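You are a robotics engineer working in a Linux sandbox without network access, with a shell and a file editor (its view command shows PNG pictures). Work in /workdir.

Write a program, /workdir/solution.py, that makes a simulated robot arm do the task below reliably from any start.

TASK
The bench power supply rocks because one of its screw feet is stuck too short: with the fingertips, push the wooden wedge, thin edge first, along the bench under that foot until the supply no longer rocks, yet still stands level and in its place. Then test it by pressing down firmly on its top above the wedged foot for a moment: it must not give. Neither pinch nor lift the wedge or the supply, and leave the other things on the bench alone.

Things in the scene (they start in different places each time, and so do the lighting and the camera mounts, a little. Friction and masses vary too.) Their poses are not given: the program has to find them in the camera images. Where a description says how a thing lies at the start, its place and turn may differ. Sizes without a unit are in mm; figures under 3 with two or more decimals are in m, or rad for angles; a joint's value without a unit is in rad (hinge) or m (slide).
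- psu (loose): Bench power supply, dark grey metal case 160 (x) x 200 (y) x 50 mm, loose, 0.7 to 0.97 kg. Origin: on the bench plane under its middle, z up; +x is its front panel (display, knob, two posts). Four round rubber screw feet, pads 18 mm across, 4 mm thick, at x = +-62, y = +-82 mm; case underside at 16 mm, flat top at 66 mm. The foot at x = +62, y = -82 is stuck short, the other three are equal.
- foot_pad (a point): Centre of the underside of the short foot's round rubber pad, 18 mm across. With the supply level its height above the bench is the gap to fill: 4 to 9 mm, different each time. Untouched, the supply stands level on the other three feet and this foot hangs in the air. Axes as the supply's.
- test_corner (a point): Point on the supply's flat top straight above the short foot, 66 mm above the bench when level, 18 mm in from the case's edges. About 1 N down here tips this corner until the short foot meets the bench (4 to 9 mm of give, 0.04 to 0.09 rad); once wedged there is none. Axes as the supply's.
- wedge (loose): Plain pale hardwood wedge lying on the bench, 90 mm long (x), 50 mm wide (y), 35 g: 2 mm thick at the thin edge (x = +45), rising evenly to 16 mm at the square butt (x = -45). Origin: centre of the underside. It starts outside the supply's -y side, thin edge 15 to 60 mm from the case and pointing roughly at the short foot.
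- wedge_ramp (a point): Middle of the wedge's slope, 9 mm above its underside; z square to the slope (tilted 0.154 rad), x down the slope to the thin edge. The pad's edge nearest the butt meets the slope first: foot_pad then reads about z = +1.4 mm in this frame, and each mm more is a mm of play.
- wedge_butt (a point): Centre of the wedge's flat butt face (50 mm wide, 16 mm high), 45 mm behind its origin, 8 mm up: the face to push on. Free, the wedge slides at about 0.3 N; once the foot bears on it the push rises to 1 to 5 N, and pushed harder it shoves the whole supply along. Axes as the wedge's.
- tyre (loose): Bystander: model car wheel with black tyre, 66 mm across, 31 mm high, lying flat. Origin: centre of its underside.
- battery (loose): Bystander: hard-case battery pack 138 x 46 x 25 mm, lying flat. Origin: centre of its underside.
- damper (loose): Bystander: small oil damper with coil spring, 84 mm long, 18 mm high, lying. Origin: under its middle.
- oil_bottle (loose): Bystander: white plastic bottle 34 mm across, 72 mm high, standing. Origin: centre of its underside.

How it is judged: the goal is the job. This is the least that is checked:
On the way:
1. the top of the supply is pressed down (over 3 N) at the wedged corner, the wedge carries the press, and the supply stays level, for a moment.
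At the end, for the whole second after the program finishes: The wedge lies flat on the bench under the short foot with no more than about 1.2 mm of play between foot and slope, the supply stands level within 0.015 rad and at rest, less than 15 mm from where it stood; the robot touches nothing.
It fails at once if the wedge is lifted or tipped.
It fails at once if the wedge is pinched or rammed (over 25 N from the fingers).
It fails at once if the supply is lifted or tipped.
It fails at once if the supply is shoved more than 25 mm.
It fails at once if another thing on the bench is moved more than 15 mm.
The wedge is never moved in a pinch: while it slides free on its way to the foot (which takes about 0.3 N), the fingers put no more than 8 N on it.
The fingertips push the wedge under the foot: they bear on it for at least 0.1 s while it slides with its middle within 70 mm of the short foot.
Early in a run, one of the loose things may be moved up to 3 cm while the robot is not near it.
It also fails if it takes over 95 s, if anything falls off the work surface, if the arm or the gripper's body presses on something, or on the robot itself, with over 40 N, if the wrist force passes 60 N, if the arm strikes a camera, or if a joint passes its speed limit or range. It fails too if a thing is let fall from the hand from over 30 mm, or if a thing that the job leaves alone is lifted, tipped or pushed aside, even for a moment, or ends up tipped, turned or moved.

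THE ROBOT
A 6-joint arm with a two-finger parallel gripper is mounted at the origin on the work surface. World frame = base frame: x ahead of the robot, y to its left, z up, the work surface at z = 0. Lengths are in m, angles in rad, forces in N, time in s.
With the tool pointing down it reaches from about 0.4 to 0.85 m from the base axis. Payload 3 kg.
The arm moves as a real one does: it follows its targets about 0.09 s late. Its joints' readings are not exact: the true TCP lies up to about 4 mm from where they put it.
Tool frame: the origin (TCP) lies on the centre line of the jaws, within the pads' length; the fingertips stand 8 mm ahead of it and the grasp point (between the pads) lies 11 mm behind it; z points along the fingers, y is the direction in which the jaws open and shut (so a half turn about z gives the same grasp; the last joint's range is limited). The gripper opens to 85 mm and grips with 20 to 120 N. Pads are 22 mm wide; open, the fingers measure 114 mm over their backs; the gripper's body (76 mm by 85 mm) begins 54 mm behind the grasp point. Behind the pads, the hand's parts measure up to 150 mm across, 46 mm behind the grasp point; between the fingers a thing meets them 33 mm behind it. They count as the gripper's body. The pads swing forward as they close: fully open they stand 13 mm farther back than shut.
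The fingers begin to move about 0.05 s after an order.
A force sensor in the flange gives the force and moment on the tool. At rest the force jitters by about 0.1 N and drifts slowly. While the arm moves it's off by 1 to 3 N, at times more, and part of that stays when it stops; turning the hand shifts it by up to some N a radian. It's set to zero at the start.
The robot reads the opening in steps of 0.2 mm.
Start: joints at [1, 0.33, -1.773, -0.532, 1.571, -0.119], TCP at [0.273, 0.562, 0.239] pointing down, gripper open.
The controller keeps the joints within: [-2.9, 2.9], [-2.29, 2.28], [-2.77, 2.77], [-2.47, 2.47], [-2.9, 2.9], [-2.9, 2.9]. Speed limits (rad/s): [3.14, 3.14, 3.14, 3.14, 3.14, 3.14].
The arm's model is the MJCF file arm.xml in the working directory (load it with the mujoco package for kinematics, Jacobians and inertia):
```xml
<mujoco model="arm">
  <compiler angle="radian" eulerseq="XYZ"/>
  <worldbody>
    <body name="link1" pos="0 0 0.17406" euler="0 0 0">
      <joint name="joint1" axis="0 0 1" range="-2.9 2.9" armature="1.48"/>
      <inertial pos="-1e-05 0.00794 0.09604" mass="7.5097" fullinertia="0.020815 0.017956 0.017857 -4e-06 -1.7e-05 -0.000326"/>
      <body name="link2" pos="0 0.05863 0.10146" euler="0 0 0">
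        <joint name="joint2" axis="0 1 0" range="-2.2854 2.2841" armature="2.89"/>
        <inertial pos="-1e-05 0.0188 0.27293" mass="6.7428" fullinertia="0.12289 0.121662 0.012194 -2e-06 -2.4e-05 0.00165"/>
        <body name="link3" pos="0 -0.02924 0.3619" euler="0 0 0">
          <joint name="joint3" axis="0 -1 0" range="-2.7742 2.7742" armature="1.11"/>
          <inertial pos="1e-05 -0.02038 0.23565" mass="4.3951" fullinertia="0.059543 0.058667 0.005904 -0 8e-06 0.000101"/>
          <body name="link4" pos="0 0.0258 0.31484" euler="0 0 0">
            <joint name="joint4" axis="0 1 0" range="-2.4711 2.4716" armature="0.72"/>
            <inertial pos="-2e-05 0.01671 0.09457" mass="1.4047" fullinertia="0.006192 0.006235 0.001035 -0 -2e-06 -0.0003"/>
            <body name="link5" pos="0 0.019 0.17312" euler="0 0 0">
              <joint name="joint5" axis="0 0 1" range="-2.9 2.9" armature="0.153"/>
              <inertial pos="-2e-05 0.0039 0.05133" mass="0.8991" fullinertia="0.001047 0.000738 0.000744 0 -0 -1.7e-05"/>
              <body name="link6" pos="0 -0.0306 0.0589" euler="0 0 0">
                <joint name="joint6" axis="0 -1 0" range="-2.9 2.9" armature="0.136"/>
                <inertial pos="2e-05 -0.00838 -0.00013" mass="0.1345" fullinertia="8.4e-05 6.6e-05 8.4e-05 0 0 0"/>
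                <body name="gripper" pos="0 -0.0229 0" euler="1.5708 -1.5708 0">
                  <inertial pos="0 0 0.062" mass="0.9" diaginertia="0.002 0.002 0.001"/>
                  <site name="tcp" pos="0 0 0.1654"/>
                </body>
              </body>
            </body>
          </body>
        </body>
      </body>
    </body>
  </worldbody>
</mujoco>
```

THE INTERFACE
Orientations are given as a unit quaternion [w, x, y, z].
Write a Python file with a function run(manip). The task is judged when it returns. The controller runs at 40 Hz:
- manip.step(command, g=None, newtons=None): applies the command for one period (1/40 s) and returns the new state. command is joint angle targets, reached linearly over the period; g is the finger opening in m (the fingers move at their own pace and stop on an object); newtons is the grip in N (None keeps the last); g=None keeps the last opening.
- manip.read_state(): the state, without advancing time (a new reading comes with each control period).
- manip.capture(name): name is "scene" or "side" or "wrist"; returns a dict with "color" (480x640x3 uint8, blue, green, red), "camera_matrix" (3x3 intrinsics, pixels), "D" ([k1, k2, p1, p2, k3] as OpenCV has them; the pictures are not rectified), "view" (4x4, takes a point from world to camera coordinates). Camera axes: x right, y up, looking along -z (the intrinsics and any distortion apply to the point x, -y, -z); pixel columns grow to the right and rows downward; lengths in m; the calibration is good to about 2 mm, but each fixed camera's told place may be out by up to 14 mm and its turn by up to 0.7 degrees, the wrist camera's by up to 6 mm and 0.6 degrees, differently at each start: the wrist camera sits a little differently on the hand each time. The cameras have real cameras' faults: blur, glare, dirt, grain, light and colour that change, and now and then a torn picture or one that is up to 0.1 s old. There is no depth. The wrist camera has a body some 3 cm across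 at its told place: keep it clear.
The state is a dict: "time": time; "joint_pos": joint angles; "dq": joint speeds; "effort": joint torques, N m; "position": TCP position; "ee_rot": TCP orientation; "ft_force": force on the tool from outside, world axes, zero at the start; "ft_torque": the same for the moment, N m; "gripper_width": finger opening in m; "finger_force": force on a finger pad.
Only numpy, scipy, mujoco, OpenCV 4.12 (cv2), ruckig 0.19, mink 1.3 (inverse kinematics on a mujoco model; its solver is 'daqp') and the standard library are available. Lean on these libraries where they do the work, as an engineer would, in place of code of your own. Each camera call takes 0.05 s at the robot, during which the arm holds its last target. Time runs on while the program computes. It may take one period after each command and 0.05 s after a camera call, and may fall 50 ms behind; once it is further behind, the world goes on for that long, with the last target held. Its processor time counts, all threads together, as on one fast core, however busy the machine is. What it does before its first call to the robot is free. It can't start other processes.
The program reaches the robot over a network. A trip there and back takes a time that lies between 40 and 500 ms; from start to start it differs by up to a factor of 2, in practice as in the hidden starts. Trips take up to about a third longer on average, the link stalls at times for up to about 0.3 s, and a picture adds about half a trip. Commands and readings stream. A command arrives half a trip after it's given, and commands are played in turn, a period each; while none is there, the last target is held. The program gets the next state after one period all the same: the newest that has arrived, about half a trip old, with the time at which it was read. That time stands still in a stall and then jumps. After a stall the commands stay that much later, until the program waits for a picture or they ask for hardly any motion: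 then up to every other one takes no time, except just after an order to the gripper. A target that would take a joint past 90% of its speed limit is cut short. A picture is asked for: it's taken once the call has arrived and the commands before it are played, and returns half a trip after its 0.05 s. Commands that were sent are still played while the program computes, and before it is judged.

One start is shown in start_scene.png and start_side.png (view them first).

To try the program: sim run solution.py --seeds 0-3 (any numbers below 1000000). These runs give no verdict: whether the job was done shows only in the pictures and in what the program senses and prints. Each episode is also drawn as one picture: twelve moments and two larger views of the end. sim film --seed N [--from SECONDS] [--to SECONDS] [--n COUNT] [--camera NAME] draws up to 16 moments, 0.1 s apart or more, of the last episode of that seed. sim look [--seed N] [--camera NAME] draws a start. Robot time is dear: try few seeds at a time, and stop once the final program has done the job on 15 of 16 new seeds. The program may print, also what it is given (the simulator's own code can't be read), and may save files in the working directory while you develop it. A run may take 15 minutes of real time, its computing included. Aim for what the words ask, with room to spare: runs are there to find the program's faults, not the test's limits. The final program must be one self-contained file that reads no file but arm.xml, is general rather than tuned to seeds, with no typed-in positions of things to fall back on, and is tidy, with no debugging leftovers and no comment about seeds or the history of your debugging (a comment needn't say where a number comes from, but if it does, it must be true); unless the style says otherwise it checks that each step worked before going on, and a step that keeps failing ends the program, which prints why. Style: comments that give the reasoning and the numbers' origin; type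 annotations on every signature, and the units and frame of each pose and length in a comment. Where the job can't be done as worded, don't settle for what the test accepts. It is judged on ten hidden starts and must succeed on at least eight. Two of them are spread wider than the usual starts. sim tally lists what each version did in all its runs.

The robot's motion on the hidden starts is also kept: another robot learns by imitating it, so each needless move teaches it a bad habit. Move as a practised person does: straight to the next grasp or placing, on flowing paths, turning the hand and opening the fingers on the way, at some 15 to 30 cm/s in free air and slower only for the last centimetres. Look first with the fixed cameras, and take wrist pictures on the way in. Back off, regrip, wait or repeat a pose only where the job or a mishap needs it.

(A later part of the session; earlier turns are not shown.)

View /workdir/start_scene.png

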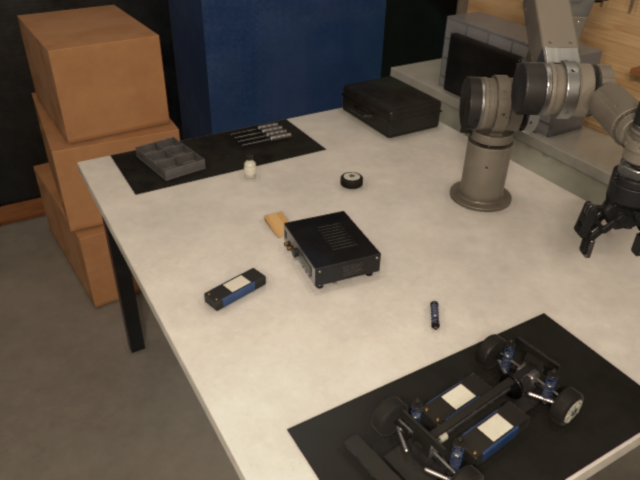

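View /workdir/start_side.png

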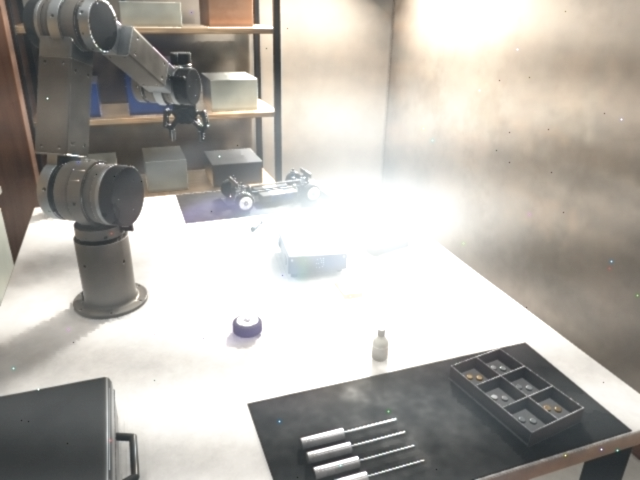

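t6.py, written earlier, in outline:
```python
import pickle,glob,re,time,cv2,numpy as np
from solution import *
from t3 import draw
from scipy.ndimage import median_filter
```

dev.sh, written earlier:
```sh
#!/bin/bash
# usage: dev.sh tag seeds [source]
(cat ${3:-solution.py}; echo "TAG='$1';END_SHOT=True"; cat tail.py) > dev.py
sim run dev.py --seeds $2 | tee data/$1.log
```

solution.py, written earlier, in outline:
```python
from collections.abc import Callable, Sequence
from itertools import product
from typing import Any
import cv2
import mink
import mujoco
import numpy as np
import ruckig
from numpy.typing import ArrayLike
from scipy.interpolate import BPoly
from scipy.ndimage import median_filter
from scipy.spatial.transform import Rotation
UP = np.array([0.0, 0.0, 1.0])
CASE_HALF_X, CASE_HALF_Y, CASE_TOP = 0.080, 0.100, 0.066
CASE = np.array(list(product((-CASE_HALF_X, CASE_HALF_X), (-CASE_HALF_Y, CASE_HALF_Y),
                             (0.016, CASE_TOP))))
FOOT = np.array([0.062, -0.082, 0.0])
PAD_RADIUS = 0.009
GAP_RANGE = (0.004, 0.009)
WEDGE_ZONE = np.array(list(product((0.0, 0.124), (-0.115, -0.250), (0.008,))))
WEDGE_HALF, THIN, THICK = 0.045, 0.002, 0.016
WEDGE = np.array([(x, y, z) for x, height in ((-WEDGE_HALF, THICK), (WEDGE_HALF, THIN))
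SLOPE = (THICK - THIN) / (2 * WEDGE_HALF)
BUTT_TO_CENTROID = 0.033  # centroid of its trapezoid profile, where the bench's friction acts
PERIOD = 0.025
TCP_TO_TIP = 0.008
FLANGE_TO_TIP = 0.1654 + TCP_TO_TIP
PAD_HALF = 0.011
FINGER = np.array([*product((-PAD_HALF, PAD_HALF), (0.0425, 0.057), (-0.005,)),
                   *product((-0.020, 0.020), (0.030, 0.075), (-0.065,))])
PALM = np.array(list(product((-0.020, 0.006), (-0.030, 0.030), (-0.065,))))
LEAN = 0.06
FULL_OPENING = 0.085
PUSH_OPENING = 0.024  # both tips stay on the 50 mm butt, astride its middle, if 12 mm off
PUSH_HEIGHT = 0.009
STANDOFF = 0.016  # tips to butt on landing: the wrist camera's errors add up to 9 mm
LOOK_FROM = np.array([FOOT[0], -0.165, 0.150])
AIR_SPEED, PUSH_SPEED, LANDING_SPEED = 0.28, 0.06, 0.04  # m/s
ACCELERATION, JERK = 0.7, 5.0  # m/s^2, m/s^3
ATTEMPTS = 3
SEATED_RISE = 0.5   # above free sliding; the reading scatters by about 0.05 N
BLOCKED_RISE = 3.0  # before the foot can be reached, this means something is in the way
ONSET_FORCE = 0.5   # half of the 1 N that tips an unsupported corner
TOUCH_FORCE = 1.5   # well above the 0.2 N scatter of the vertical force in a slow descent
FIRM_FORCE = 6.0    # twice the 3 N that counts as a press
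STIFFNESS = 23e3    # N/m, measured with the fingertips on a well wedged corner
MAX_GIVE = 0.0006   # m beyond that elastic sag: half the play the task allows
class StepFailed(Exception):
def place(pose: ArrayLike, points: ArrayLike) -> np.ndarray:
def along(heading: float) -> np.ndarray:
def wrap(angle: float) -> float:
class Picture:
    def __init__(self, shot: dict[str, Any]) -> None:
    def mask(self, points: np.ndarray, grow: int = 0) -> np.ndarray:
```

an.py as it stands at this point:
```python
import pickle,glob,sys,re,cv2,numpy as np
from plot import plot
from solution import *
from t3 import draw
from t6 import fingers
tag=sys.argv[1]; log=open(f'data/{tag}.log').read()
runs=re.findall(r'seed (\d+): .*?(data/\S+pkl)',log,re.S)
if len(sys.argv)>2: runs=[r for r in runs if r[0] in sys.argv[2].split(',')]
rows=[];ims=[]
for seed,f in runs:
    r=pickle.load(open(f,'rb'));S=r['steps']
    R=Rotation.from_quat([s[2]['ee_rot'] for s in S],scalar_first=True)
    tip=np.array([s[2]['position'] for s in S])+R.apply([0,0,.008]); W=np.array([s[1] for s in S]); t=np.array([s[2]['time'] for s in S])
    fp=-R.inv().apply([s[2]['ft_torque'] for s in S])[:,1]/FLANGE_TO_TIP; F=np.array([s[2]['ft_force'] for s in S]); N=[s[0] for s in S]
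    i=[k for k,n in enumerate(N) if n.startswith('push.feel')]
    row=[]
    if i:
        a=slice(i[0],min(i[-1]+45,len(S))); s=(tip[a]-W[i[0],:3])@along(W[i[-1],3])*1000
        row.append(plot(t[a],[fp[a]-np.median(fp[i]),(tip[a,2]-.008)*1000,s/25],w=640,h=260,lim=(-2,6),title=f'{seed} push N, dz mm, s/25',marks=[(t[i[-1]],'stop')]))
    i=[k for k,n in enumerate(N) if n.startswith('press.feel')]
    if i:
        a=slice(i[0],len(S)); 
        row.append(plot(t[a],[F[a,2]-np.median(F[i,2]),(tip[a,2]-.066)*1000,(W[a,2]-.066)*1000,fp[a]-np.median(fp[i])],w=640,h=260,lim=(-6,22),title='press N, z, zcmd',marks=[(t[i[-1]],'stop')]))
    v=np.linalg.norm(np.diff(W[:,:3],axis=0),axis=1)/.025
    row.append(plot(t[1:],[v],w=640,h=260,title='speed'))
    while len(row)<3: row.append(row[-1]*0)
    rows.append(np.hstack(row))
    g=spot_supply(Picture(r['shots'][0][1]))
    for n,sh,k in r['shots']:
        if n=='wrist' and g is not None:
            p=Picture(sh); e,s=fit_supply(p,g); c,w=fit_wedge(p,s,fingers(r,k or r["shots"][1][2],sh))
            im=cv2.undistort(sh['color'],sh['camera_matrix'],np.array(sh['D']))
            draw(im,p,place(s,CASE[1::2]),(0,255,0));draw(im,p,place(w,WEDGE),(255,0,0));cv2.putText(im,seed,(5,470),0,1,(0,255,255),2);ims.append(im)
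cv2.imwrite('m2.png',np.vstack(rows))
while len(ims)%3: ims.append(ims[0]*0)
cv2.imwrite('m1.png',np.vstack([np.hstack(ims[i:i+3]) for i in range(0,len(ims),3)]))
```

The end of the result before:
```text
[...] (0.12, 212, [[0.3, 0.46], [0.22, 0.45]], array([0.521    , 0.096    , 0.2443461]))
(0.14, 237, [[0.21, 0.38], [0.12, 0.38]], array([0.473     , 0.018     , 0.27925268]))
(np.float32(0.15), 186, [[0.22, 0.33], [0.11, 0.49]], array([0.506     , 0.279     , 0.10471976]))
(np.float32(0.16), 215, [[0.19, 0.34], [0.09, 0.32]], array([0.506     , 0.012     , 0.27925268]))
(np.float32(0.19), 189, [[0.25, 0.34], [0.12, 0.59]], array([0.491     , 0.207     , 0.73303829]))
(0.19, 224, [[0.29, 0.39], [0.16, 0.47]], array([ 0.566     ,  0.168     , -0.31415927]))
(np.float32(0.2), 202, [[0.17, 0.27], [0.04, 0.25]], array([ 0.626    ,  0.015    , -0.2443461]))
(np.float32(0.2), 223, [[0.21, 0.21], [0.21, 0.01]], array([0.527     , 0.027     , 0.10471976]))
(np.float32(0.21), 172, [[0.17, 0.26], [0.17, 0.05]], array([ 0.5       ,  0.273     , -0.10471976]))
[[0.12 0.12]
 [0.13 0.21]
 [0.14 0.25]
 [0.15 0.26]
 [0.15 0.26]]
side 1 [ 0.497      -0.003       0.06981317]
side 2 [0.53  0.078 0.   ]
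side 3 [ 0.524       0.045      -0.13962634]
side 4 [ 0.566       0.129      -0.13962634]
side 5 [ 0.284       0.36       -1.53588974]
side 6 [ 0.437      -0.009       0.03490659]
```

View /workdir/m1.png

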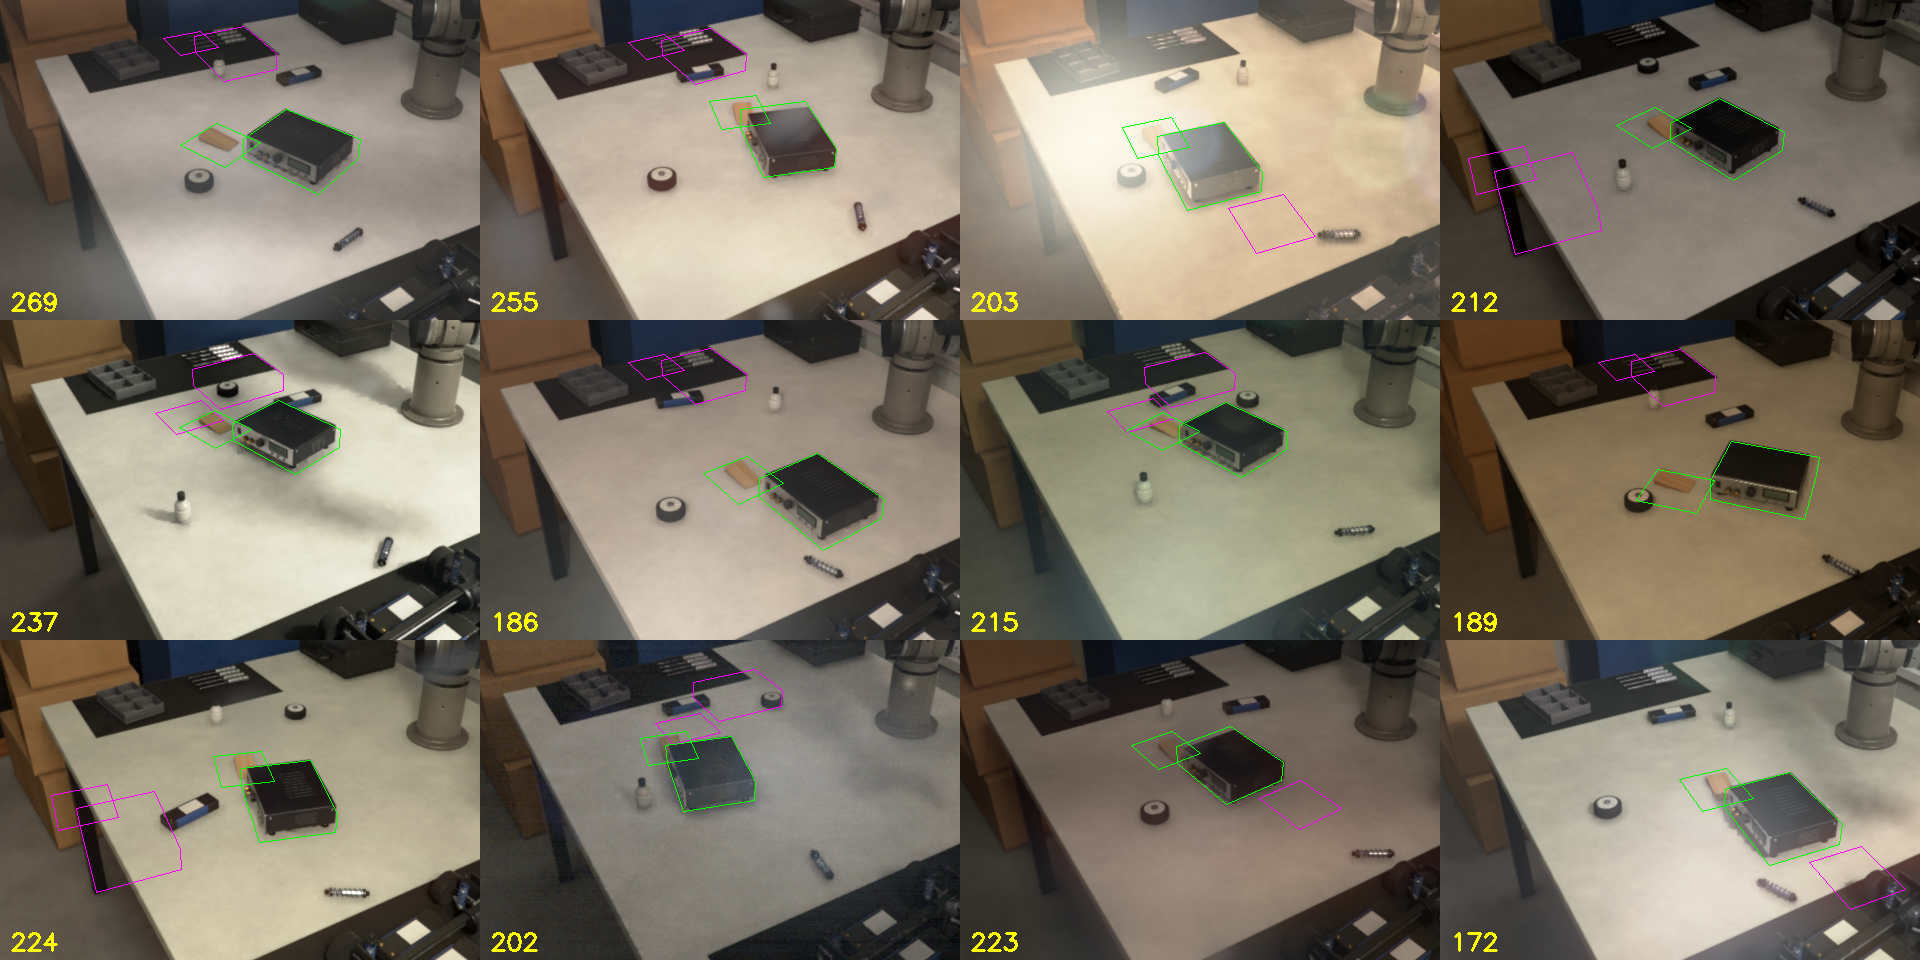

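```bash
cd /workdir; ./dev.sh d 189,110,203,81,138,124,130,148 | grep -v drawn; python an.py d
```

View /workdir/m2.png

View /workdir/m1.png

```text
seed 189: ran (20.49 s, 0.24 s of it while the program computed)
  peaks (forces smoothed over 0.04 s; joint_speed as a share of its limit): {'wrist_N': 13.51, 'joint_speed': 0.41}
  printed:
      fit_supply 0.98 [0.449  0.1091 0.7505]
      fit_wedge 0.12 [ 0.6213 -0.0004  2.234 ]
      plan_push 0.1330004370704795 0.09080043650231095
    Pressed the corner with 11 N and it did not give.
      fit_supply 0.99 [0.4483 0.1098 0.7505]
      fit_wedge 0.08 [0.5723 0.0669 2.2253]
      END supply corner moved mm [-0.682   0.7314] foot aside 2.7 mm, implied gap 5.1 mm
    data/d_15284878.pkl
seed 110: stopped at 6.47 s: the force at the wrist passed 60 N (6.47 s, 0.2 s of it while the program computed)
  peaks (forces smoothed over 0.04 s; joint_speed as a share of its limit): {'wrist_N': 70.0, 'joint_speed': 0.25}
  printed:
      fit_supply 0.97 [ 0.4637 -0.0325  0.0349]
      fit_wedge 0.11 [ 0.5404 -0.2327  1.4835]
      plan_push 0.13866661509506495 0.09646588133456027
seed 203: ran (23.66 s, 0.23 s of it while the program computed)
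  peaks (forces smoothed over 0.04 s; joint_speed as a share of its limit): {'wrist_N': 13.02, 'joint_speed': 0.21}
  printed:
      fit_supply 0.95 [ 0.6229  0.0592 -0.1222]
      fit_wedge 0.08 [ 0.6713 -0.1229  1.5184]
      plan_push 0.11020886020428594 0.06800883513142432
    Pressed the corner with 11 N and it did not give.
      fit_supply 0.9 [ 0.6213  0.0604 -0.1047]
      fit_wedge 0.06 [ 0.6746 -0.055   1.5533]
      END supply corner moved mm [-0.0851  2.1052] foot aside 0.8 mm, implied gap 6.1 mm
    data/d_15288535.pkl
seed 81: ran (23.23 s, 0.23 s of it while the program computed)
  peaks (forces smoothed over 0.04 s; joint_speed as a share of its limit): {'wrist_N': 12.55, 'joint_speed': 0.28}
  printed:
      fit_supply 0.91 [ 0.442  -0.0454 -0.3142]
      fit_wedge 0.12 [ 0.4421 -0.244   1.1781]
      plan_push 0.12371830713556385 0.08171810771332888
    Pressed the corner with 11 N and it did not give.
      fit_supply 0.94 [ 0.4433 -0.0448 -0.3142]
      fit_wedge 0.06 [ 0.4692 -0.1675  1.2392]
      END supply corner moved mm [1.2601 0.642 ] foot aside 1.0 mm, implied gap 6.2 mm
    data/d_15287354.pkl
seed 138: ran (23.97 s, 0.2 s of it while the program computed)
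  peaks (forces smoothed over 0.04 s; joint_speed as a share of its limit): {'wrist_N': 16.21, 'joint_speed': 0.4}
  printed:
      fit_supply 0.95 [0.4158 0.1094 0.576 ]
      fit_wedge 0.09 [ 0.5647 -0.004   2.0246]
      plan_push 0.11145398988585585 0.06945278359909897
    Pressed the corner with 13 N and it did not give.
      fit_supply 0.95 [0.4161 0.1108 0.576 ]
      fit_wedge 0.05 [0.5193 0.0682 2.1642]
      END supply corner moved mm [0.294  1.3833] foot aside 1.2 mm, implied gap 8.9 mm
    data/d_15304448.pkl
seed 124: ran (21.97 s, 0.28 s of it while the program computed)
  peaks (forces smoothed over 0.04 s; joint_speed as a share of its limit): {'wrist_N': 10.4, 'joint_speed': 0.39}
  printed:
      fit_supply 0.94 [0.4878 0.1792 0.5934]
      fit_wedge 0.12 [0.6554 0.0567 2.1468]
      plan_push 0.13057599087154528 0.0883757454751718
    Pressed the corner with 9 N and it did not give.
      fit_supply 0.91 [0.4873 0.18   0.5934]
      fit_wedge 0.07 [0.5958 0.1327 2.2602]
      END supply corner moved mm [-0.5592  0.829 ] foot aside -0.2 mm, implied gap 7.6 mm
    data/d_15319146.pkl
seed 130: ran (27.21 s, 0.21 s of it while the program computed)
  peaks (forces smoothed over 0.04 s; joint_speed as a share of its limit): {'wrist_N': 10.68, 'joint_speed': 0.19}
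  printed:
      fit_supply 0.86 [ 0.6225 -0.0423 -0.3491]
      fit_wedge 0.11 [ 0.6117 -0.255   1.3003]
      plan_push 0.1387067858992686 0.09650666811771279
    Pressed the corner with 9 N and it did not give.
      fit_supply 0.85 [ 0.6231 -0.0383 -0.3316]
      fit_wedge 0.05 [ 0.6481 -0.1518  1.2043]
      END supply corner moved mm [2.3129 4.5814] foot aside -0.8 mm, implied gap 7.7 mm
    data/d_15327738.pkl
seed 148: ran (19.56 s, 0.25 s of it while the program computed)
  peaks (forces smoothed over 0.04 s; joint_speed as a share of its limit): {'wrist_N': 10.63, 'joint_speed': 0.22}
  printed:
      fit_supply 0.92 [ 0.6094  0.184  -0.1222]
      fit_wedge 0.11 [0.6579 0.0094 1.4748]
      plan_push 0.10270302439852534 0.060502601345458616
    Pressed the corner with 9 N and it did not give.
      fit_supply 0.88 [ 0.6096  0.185  -0.1222]
      fit_wedge 0.07 [0.6622 0.0688 1.5272]
      END supply corner moved mm [0.1219 0.9925] foot aside 2.2 mm, implied gap 6.2 mm
    data/d_15318895.pkl
8 run
```

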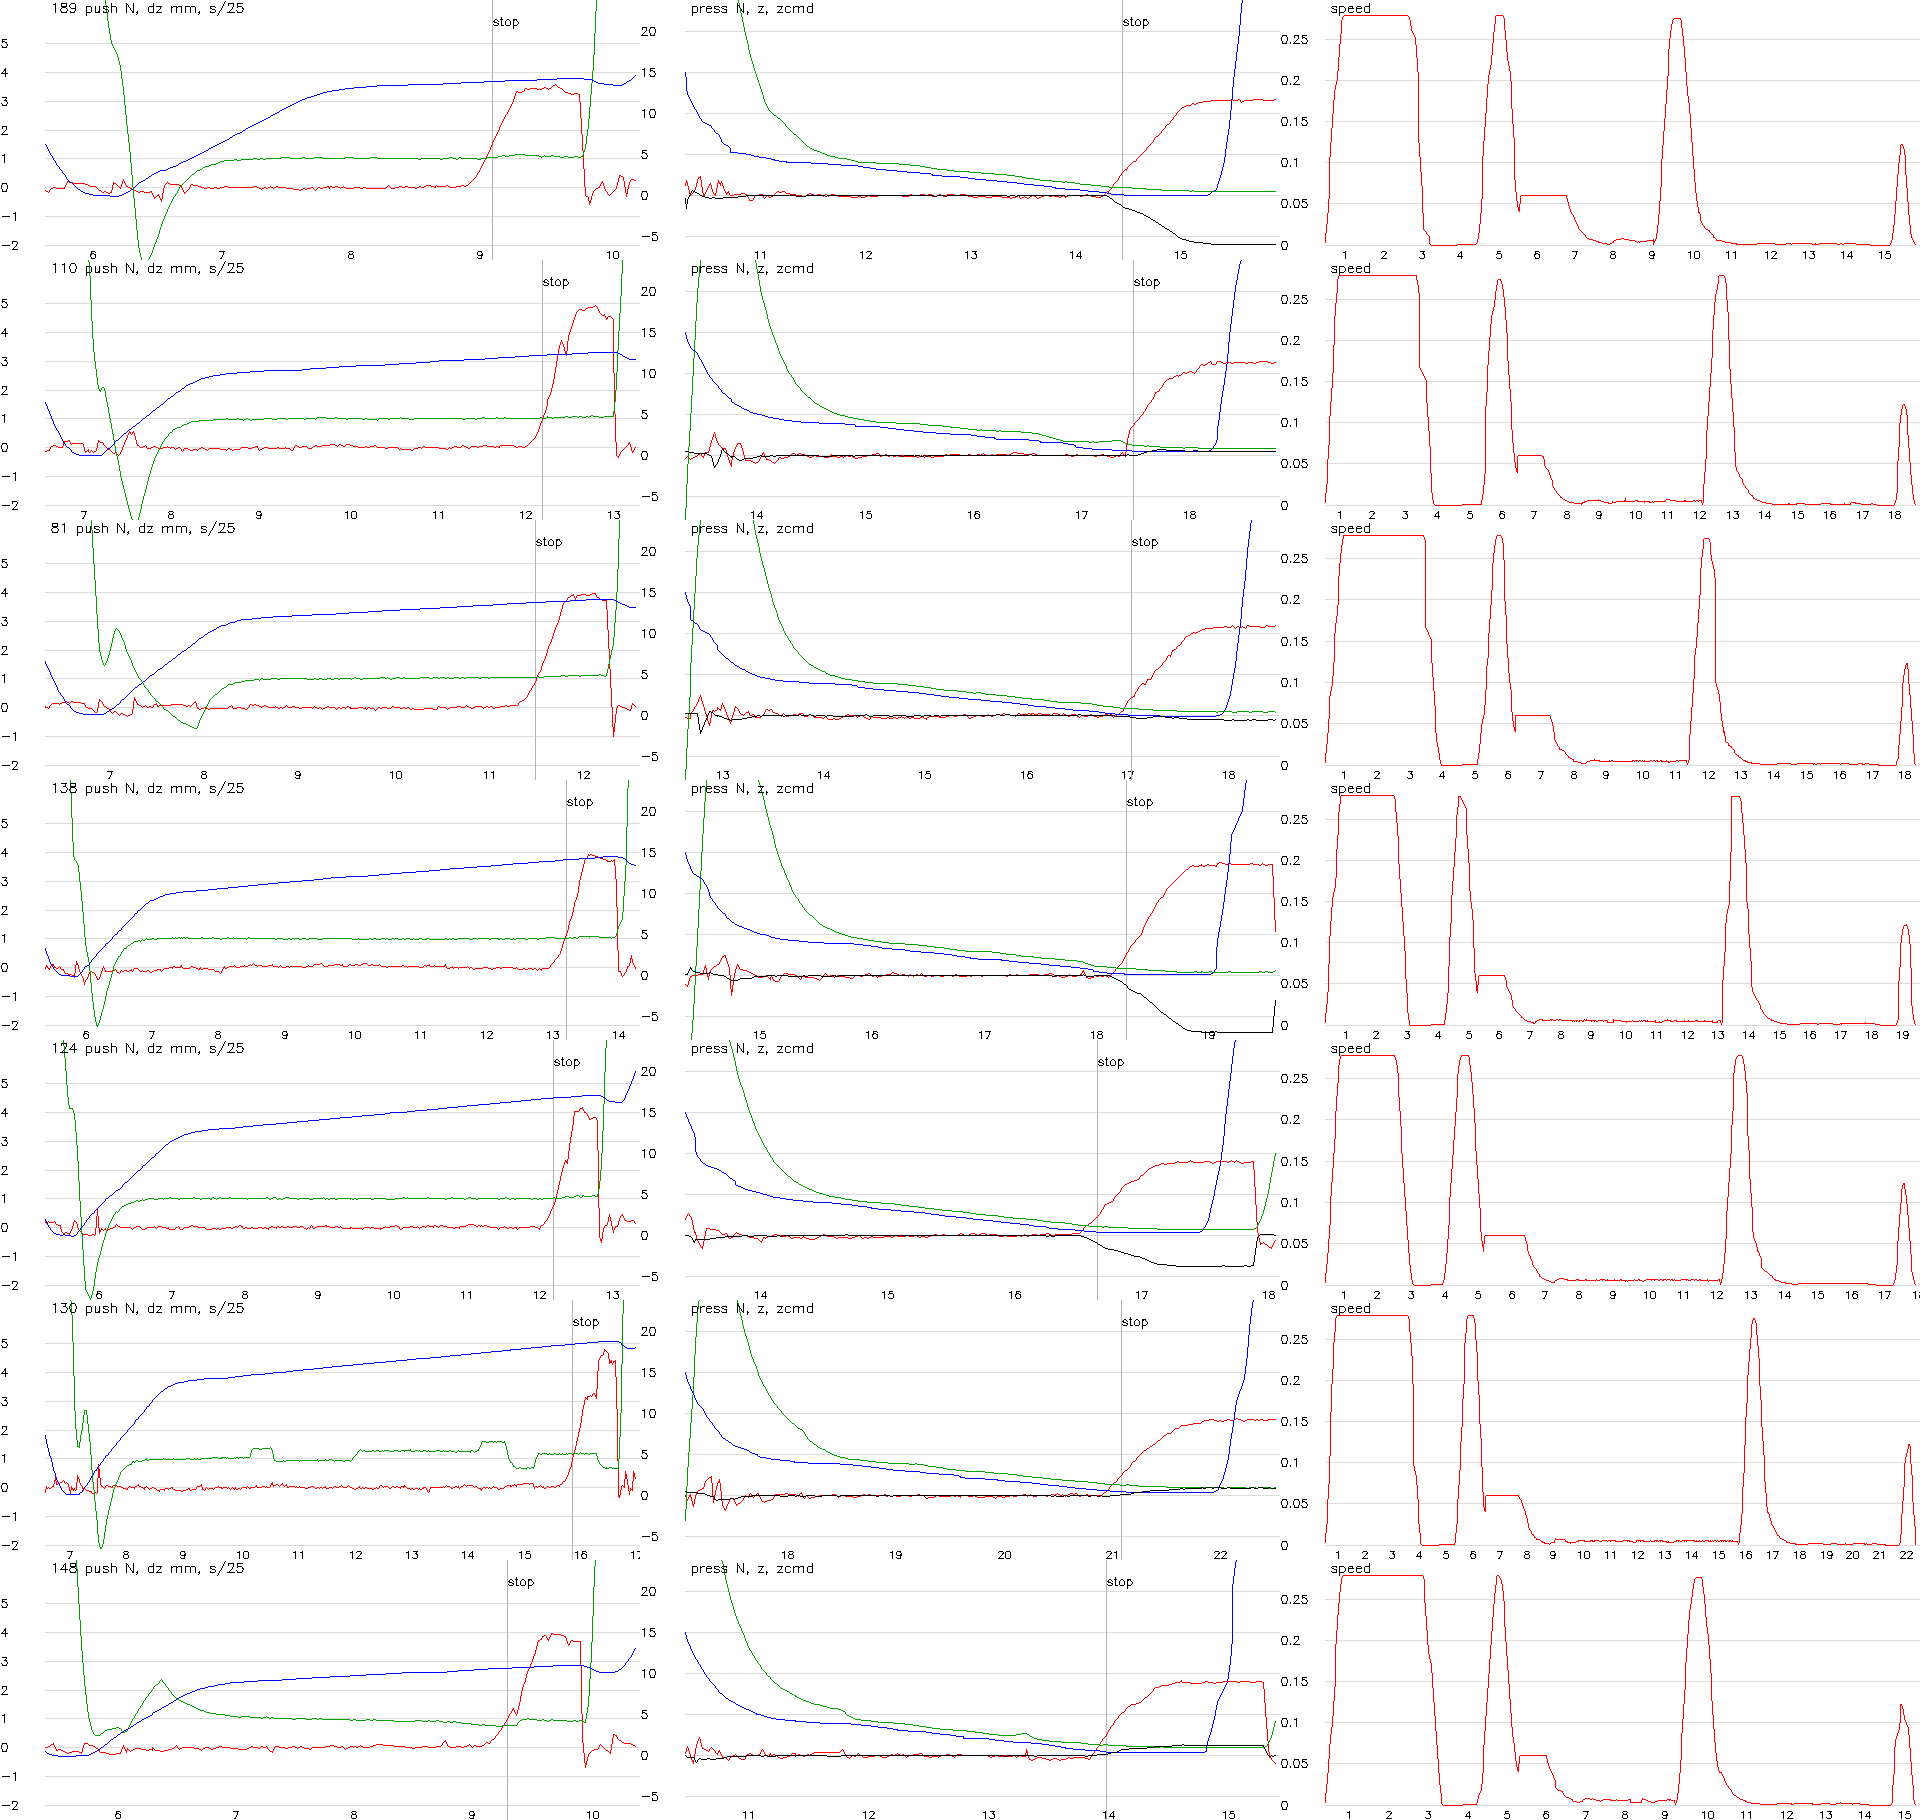

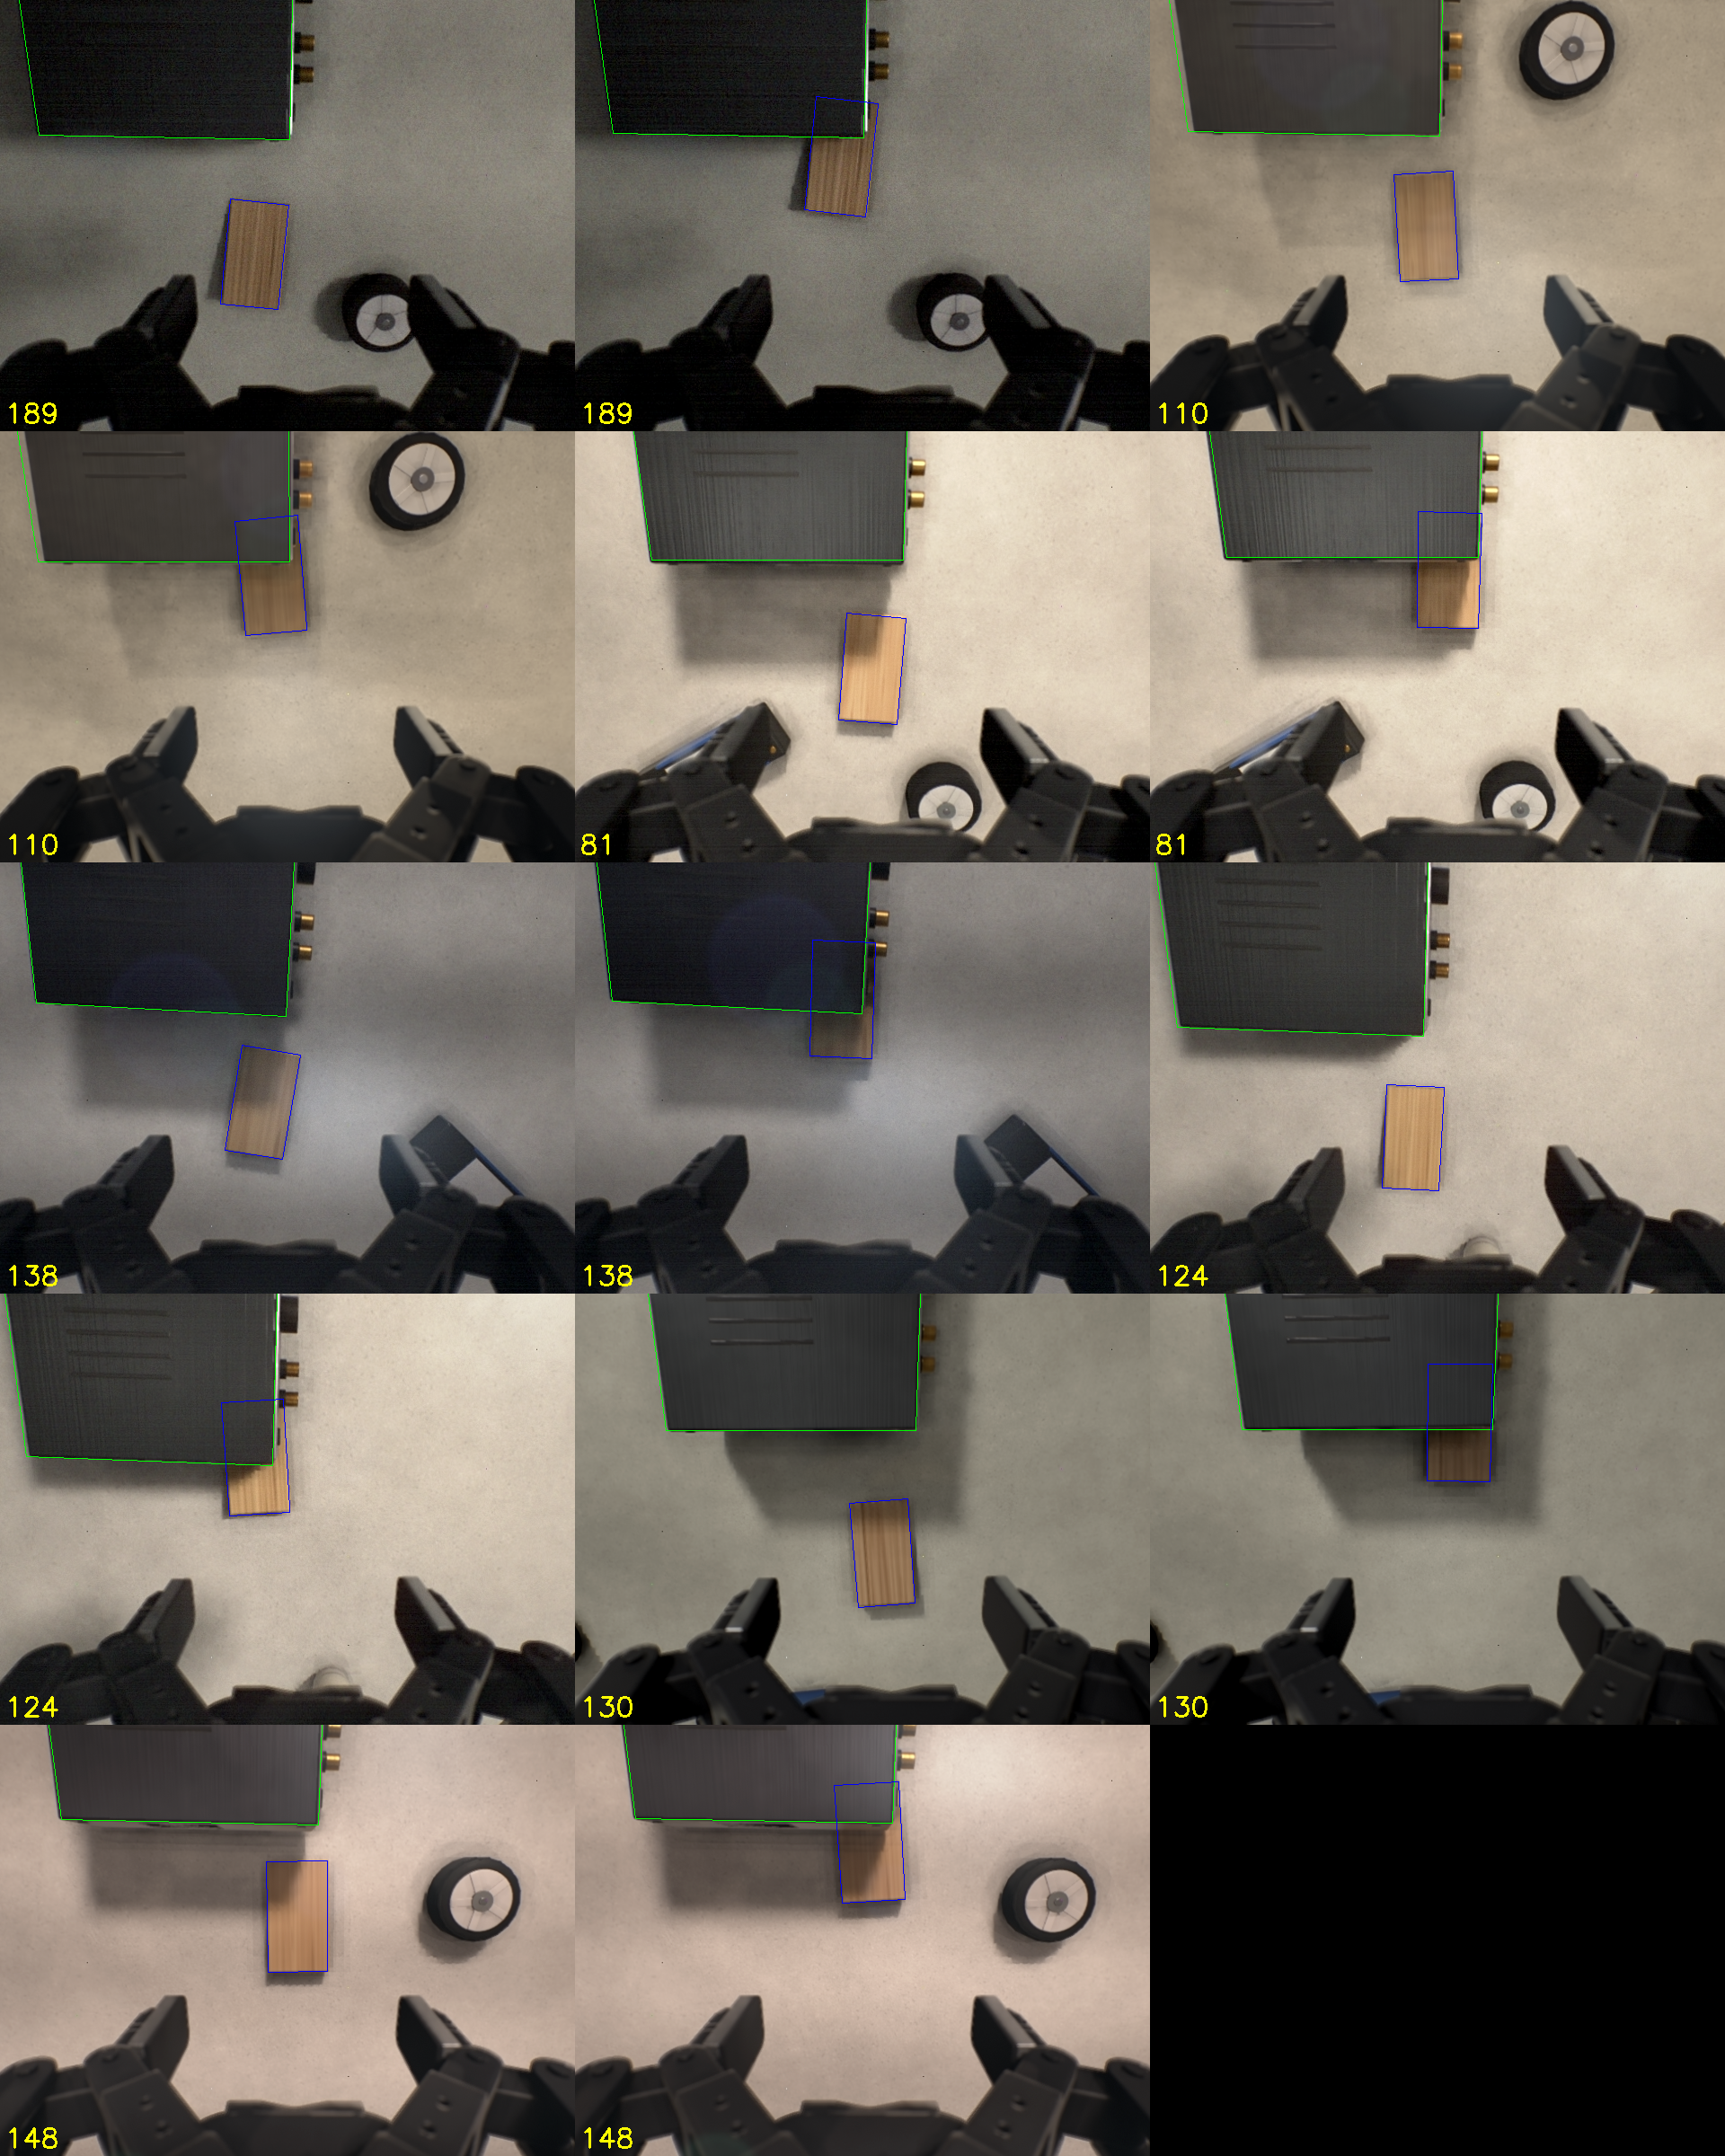

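```bash
cd /workdir; sim film --seed 110 --from 4.4 --to 6.5 --n 8 --camera wrist; sim film --seed 110 --from 5.8 --to 6.5 --n 4 --camera side; ls pics/film*110*
```

```text
picture: /workdir/pics/part_2_110.png
picture: /workdir/pics/part_3_110.png
pics/film_28_110.png
```

View /workdir/pics/part_2_110.png

View /workdir/pics/film_28_110.png

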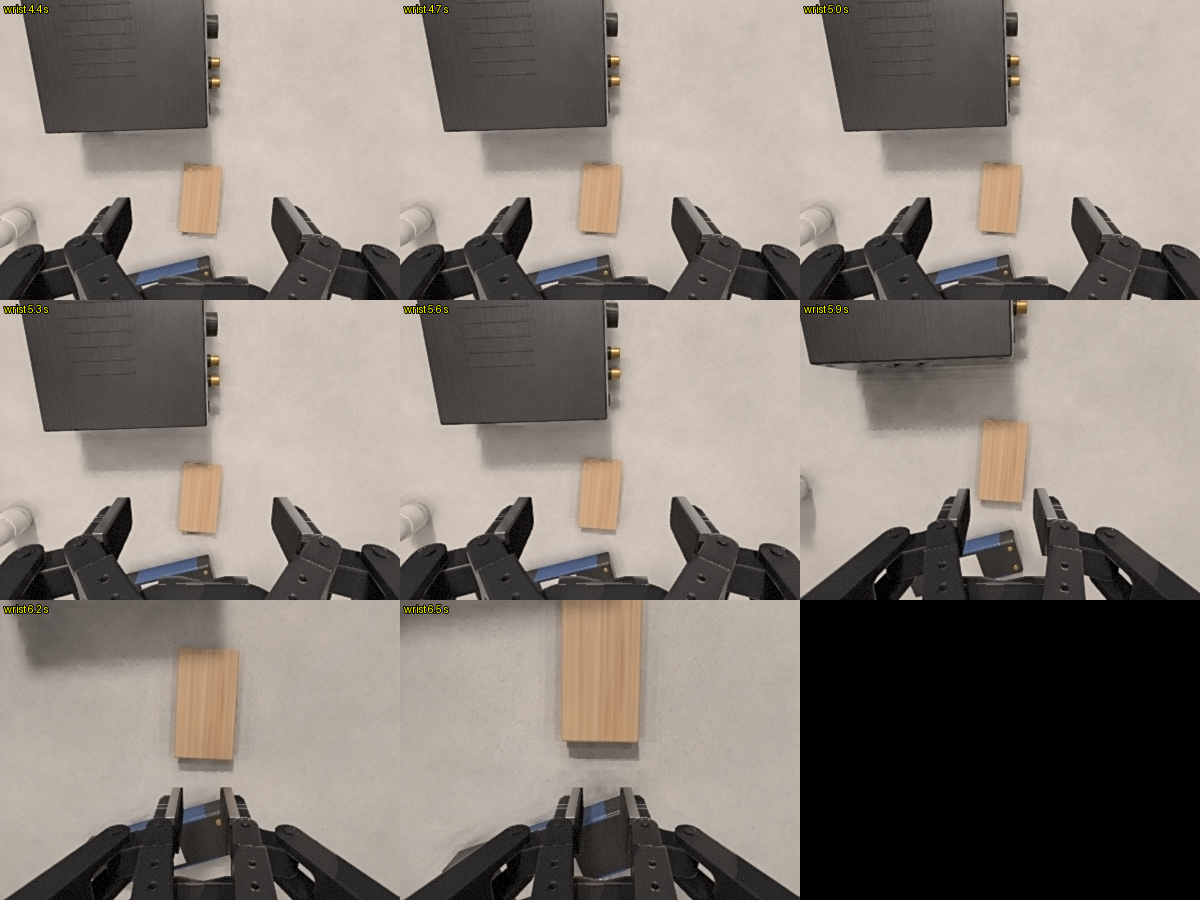

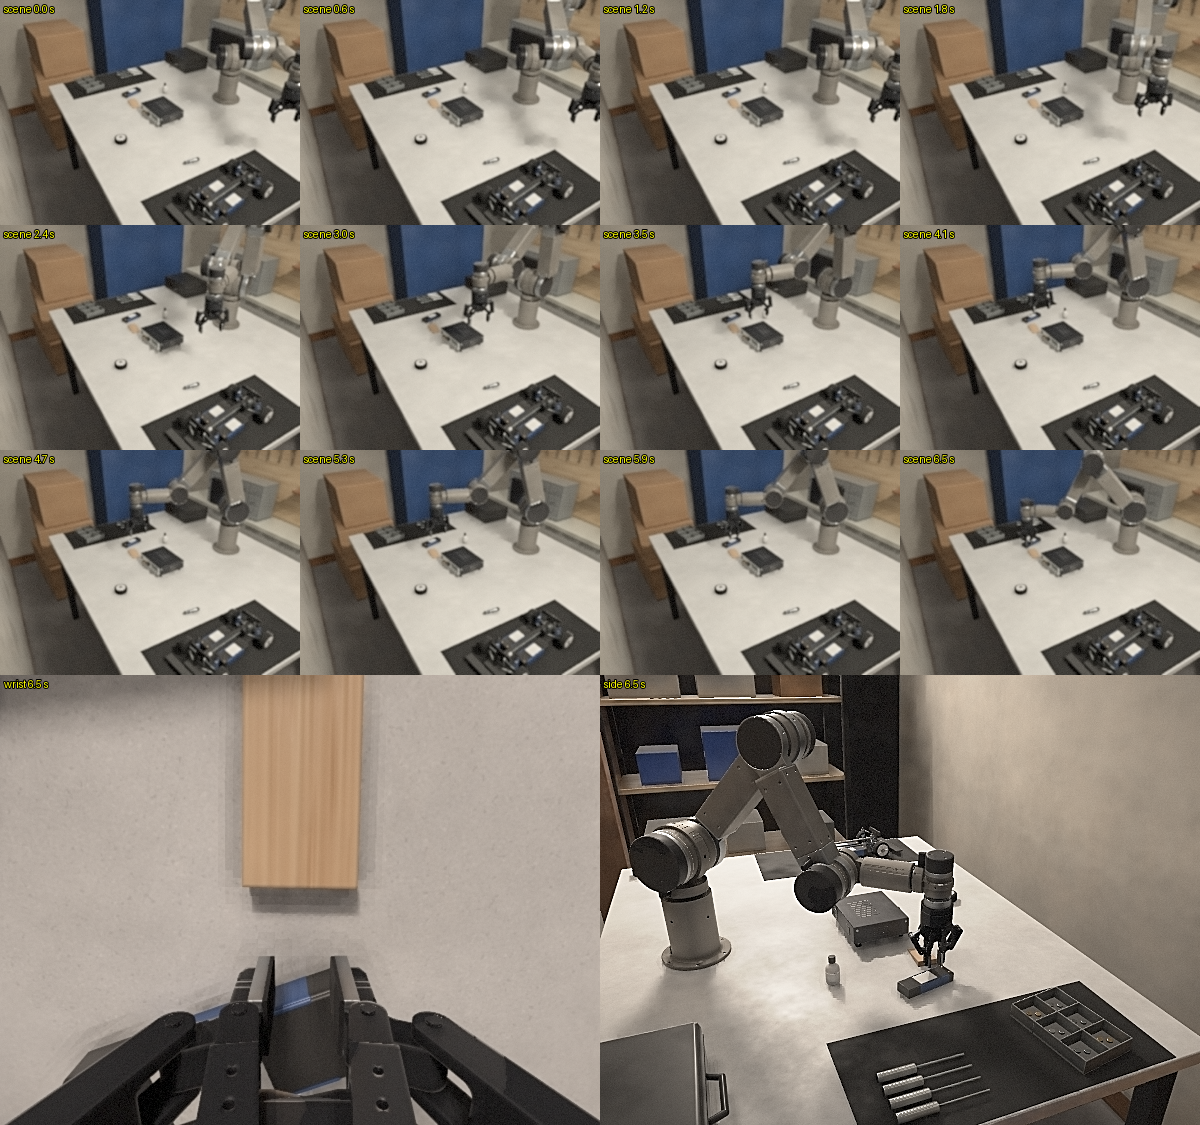

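```bash
cd /workdir; sed -i "s/runs=re.findall(r'seed (\\\\d+): \.\*?/runs=re.findall(r'seed (\\\\d+): ran.*?/" an.py; grep -n findall an.py; cat > t10.py <<'E'
import pickle,re,cv2,numpy as np
from solution import *
from t6 import fingers
ims=[]
for tag in 'abcd':
  for seed,f in re.findall(r'seed (\d+): ran.*?(data/\S+pkl)',open(f'data/{tag}.log').read(),re.S):
    r=pickle.load(open(f,'rb'));g=spot_supply(Picture(r['shots'][0][1]));W=[x for x in r['shots'] if x[0]=='wrist'];k=W[0][2];F=fingers(r,k,0)
    p=Picture(W[0][1]);s=fit_supply(p,g)[1];w=fit_wedge(p,s,F)[1]
    pose=(*place(w,[-.045-.03,0,0])[:2],w[2]); pl=p.plan(p.dark,pose,0,(45,45),.001)
    pl=np.exp(-(pl-np.percentile(pl,25)));im=cv2.resize(np.clip(pl*200,0,255).astype(np.uint8),None,fx=3,fy=3);cv2.putText(im,seed,(5,20),0,.6,0,2);ims.append(im)
    out=f'{seed} darkest behind {pl[20:71,35:66].min():.2f}'
    if tag in 'cd':
        p=Picture(W[-1][1]);s=fit_supply(p,g)[1];w=fit_wedge(p,s,F)[1];S=r['steps'];j=[i for i,x in enumerate(S) if x[0].startswith('push.feel')][-1]
        tip=S[j][1][:3];d=place(w,[-.045,0,0])-tip
        out+=f' along {d@along(w[2])*1000-11:.1f} aside {d@along(w[2]+np.pi/2)*1000:.1f} turn {w[2]-S[j][1][3]:.3f}'
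    print(out)
while len(ims)%6: ims.append(ims[0]*0)
cv2.imwrite('m1.png',np.vstack([np.hstack(ims[i:i+6]) for i in range(0,len(ims),6)]))
E
python t10.py
```

View /workdir/m1.png

```text
7:runs=re.findall(r'seed (\d+): ran.*?(data/\S+pkl)',log,re.S)
2 darkest behind 0.68
3 darkest behind 0.65
29 darkest behind 0.57
32 darkest behind 0.54
14 darkest behind 0.80
15 darkest behind 0.50
21 darkest behind 0.49
44 darkest behind 0.63
15 darkest behind 0.50 along -4.2 aside -0.3 turn 0.009
32 darkest behind 0.54 along -1.6 aside -0.1 turn -0.010
14 darkest behind 0.80 along -3.9 aside 0.8 turn -0.014
189 darkest behind 0.79 along 2.9 aside -2.3 turn -0.003
203 darkest behind 0.78 along -1.0 aside -1.9 turn 0.015
81 darkest behind 0.52 along 1.0 aside -0.2 turn -0.022
138 darkest behind 0.60 along 2.5 aside -1.7 turn -0.008
124 darkest behind 0.79 along -4.7 aside -0.3 turn 0.007
130 darkest behind 0.57 along -4.0 aside 0.6 turn 0.001
148 darkest behind 0.42 along 2.1 aside -1.3 turn -0.011
```

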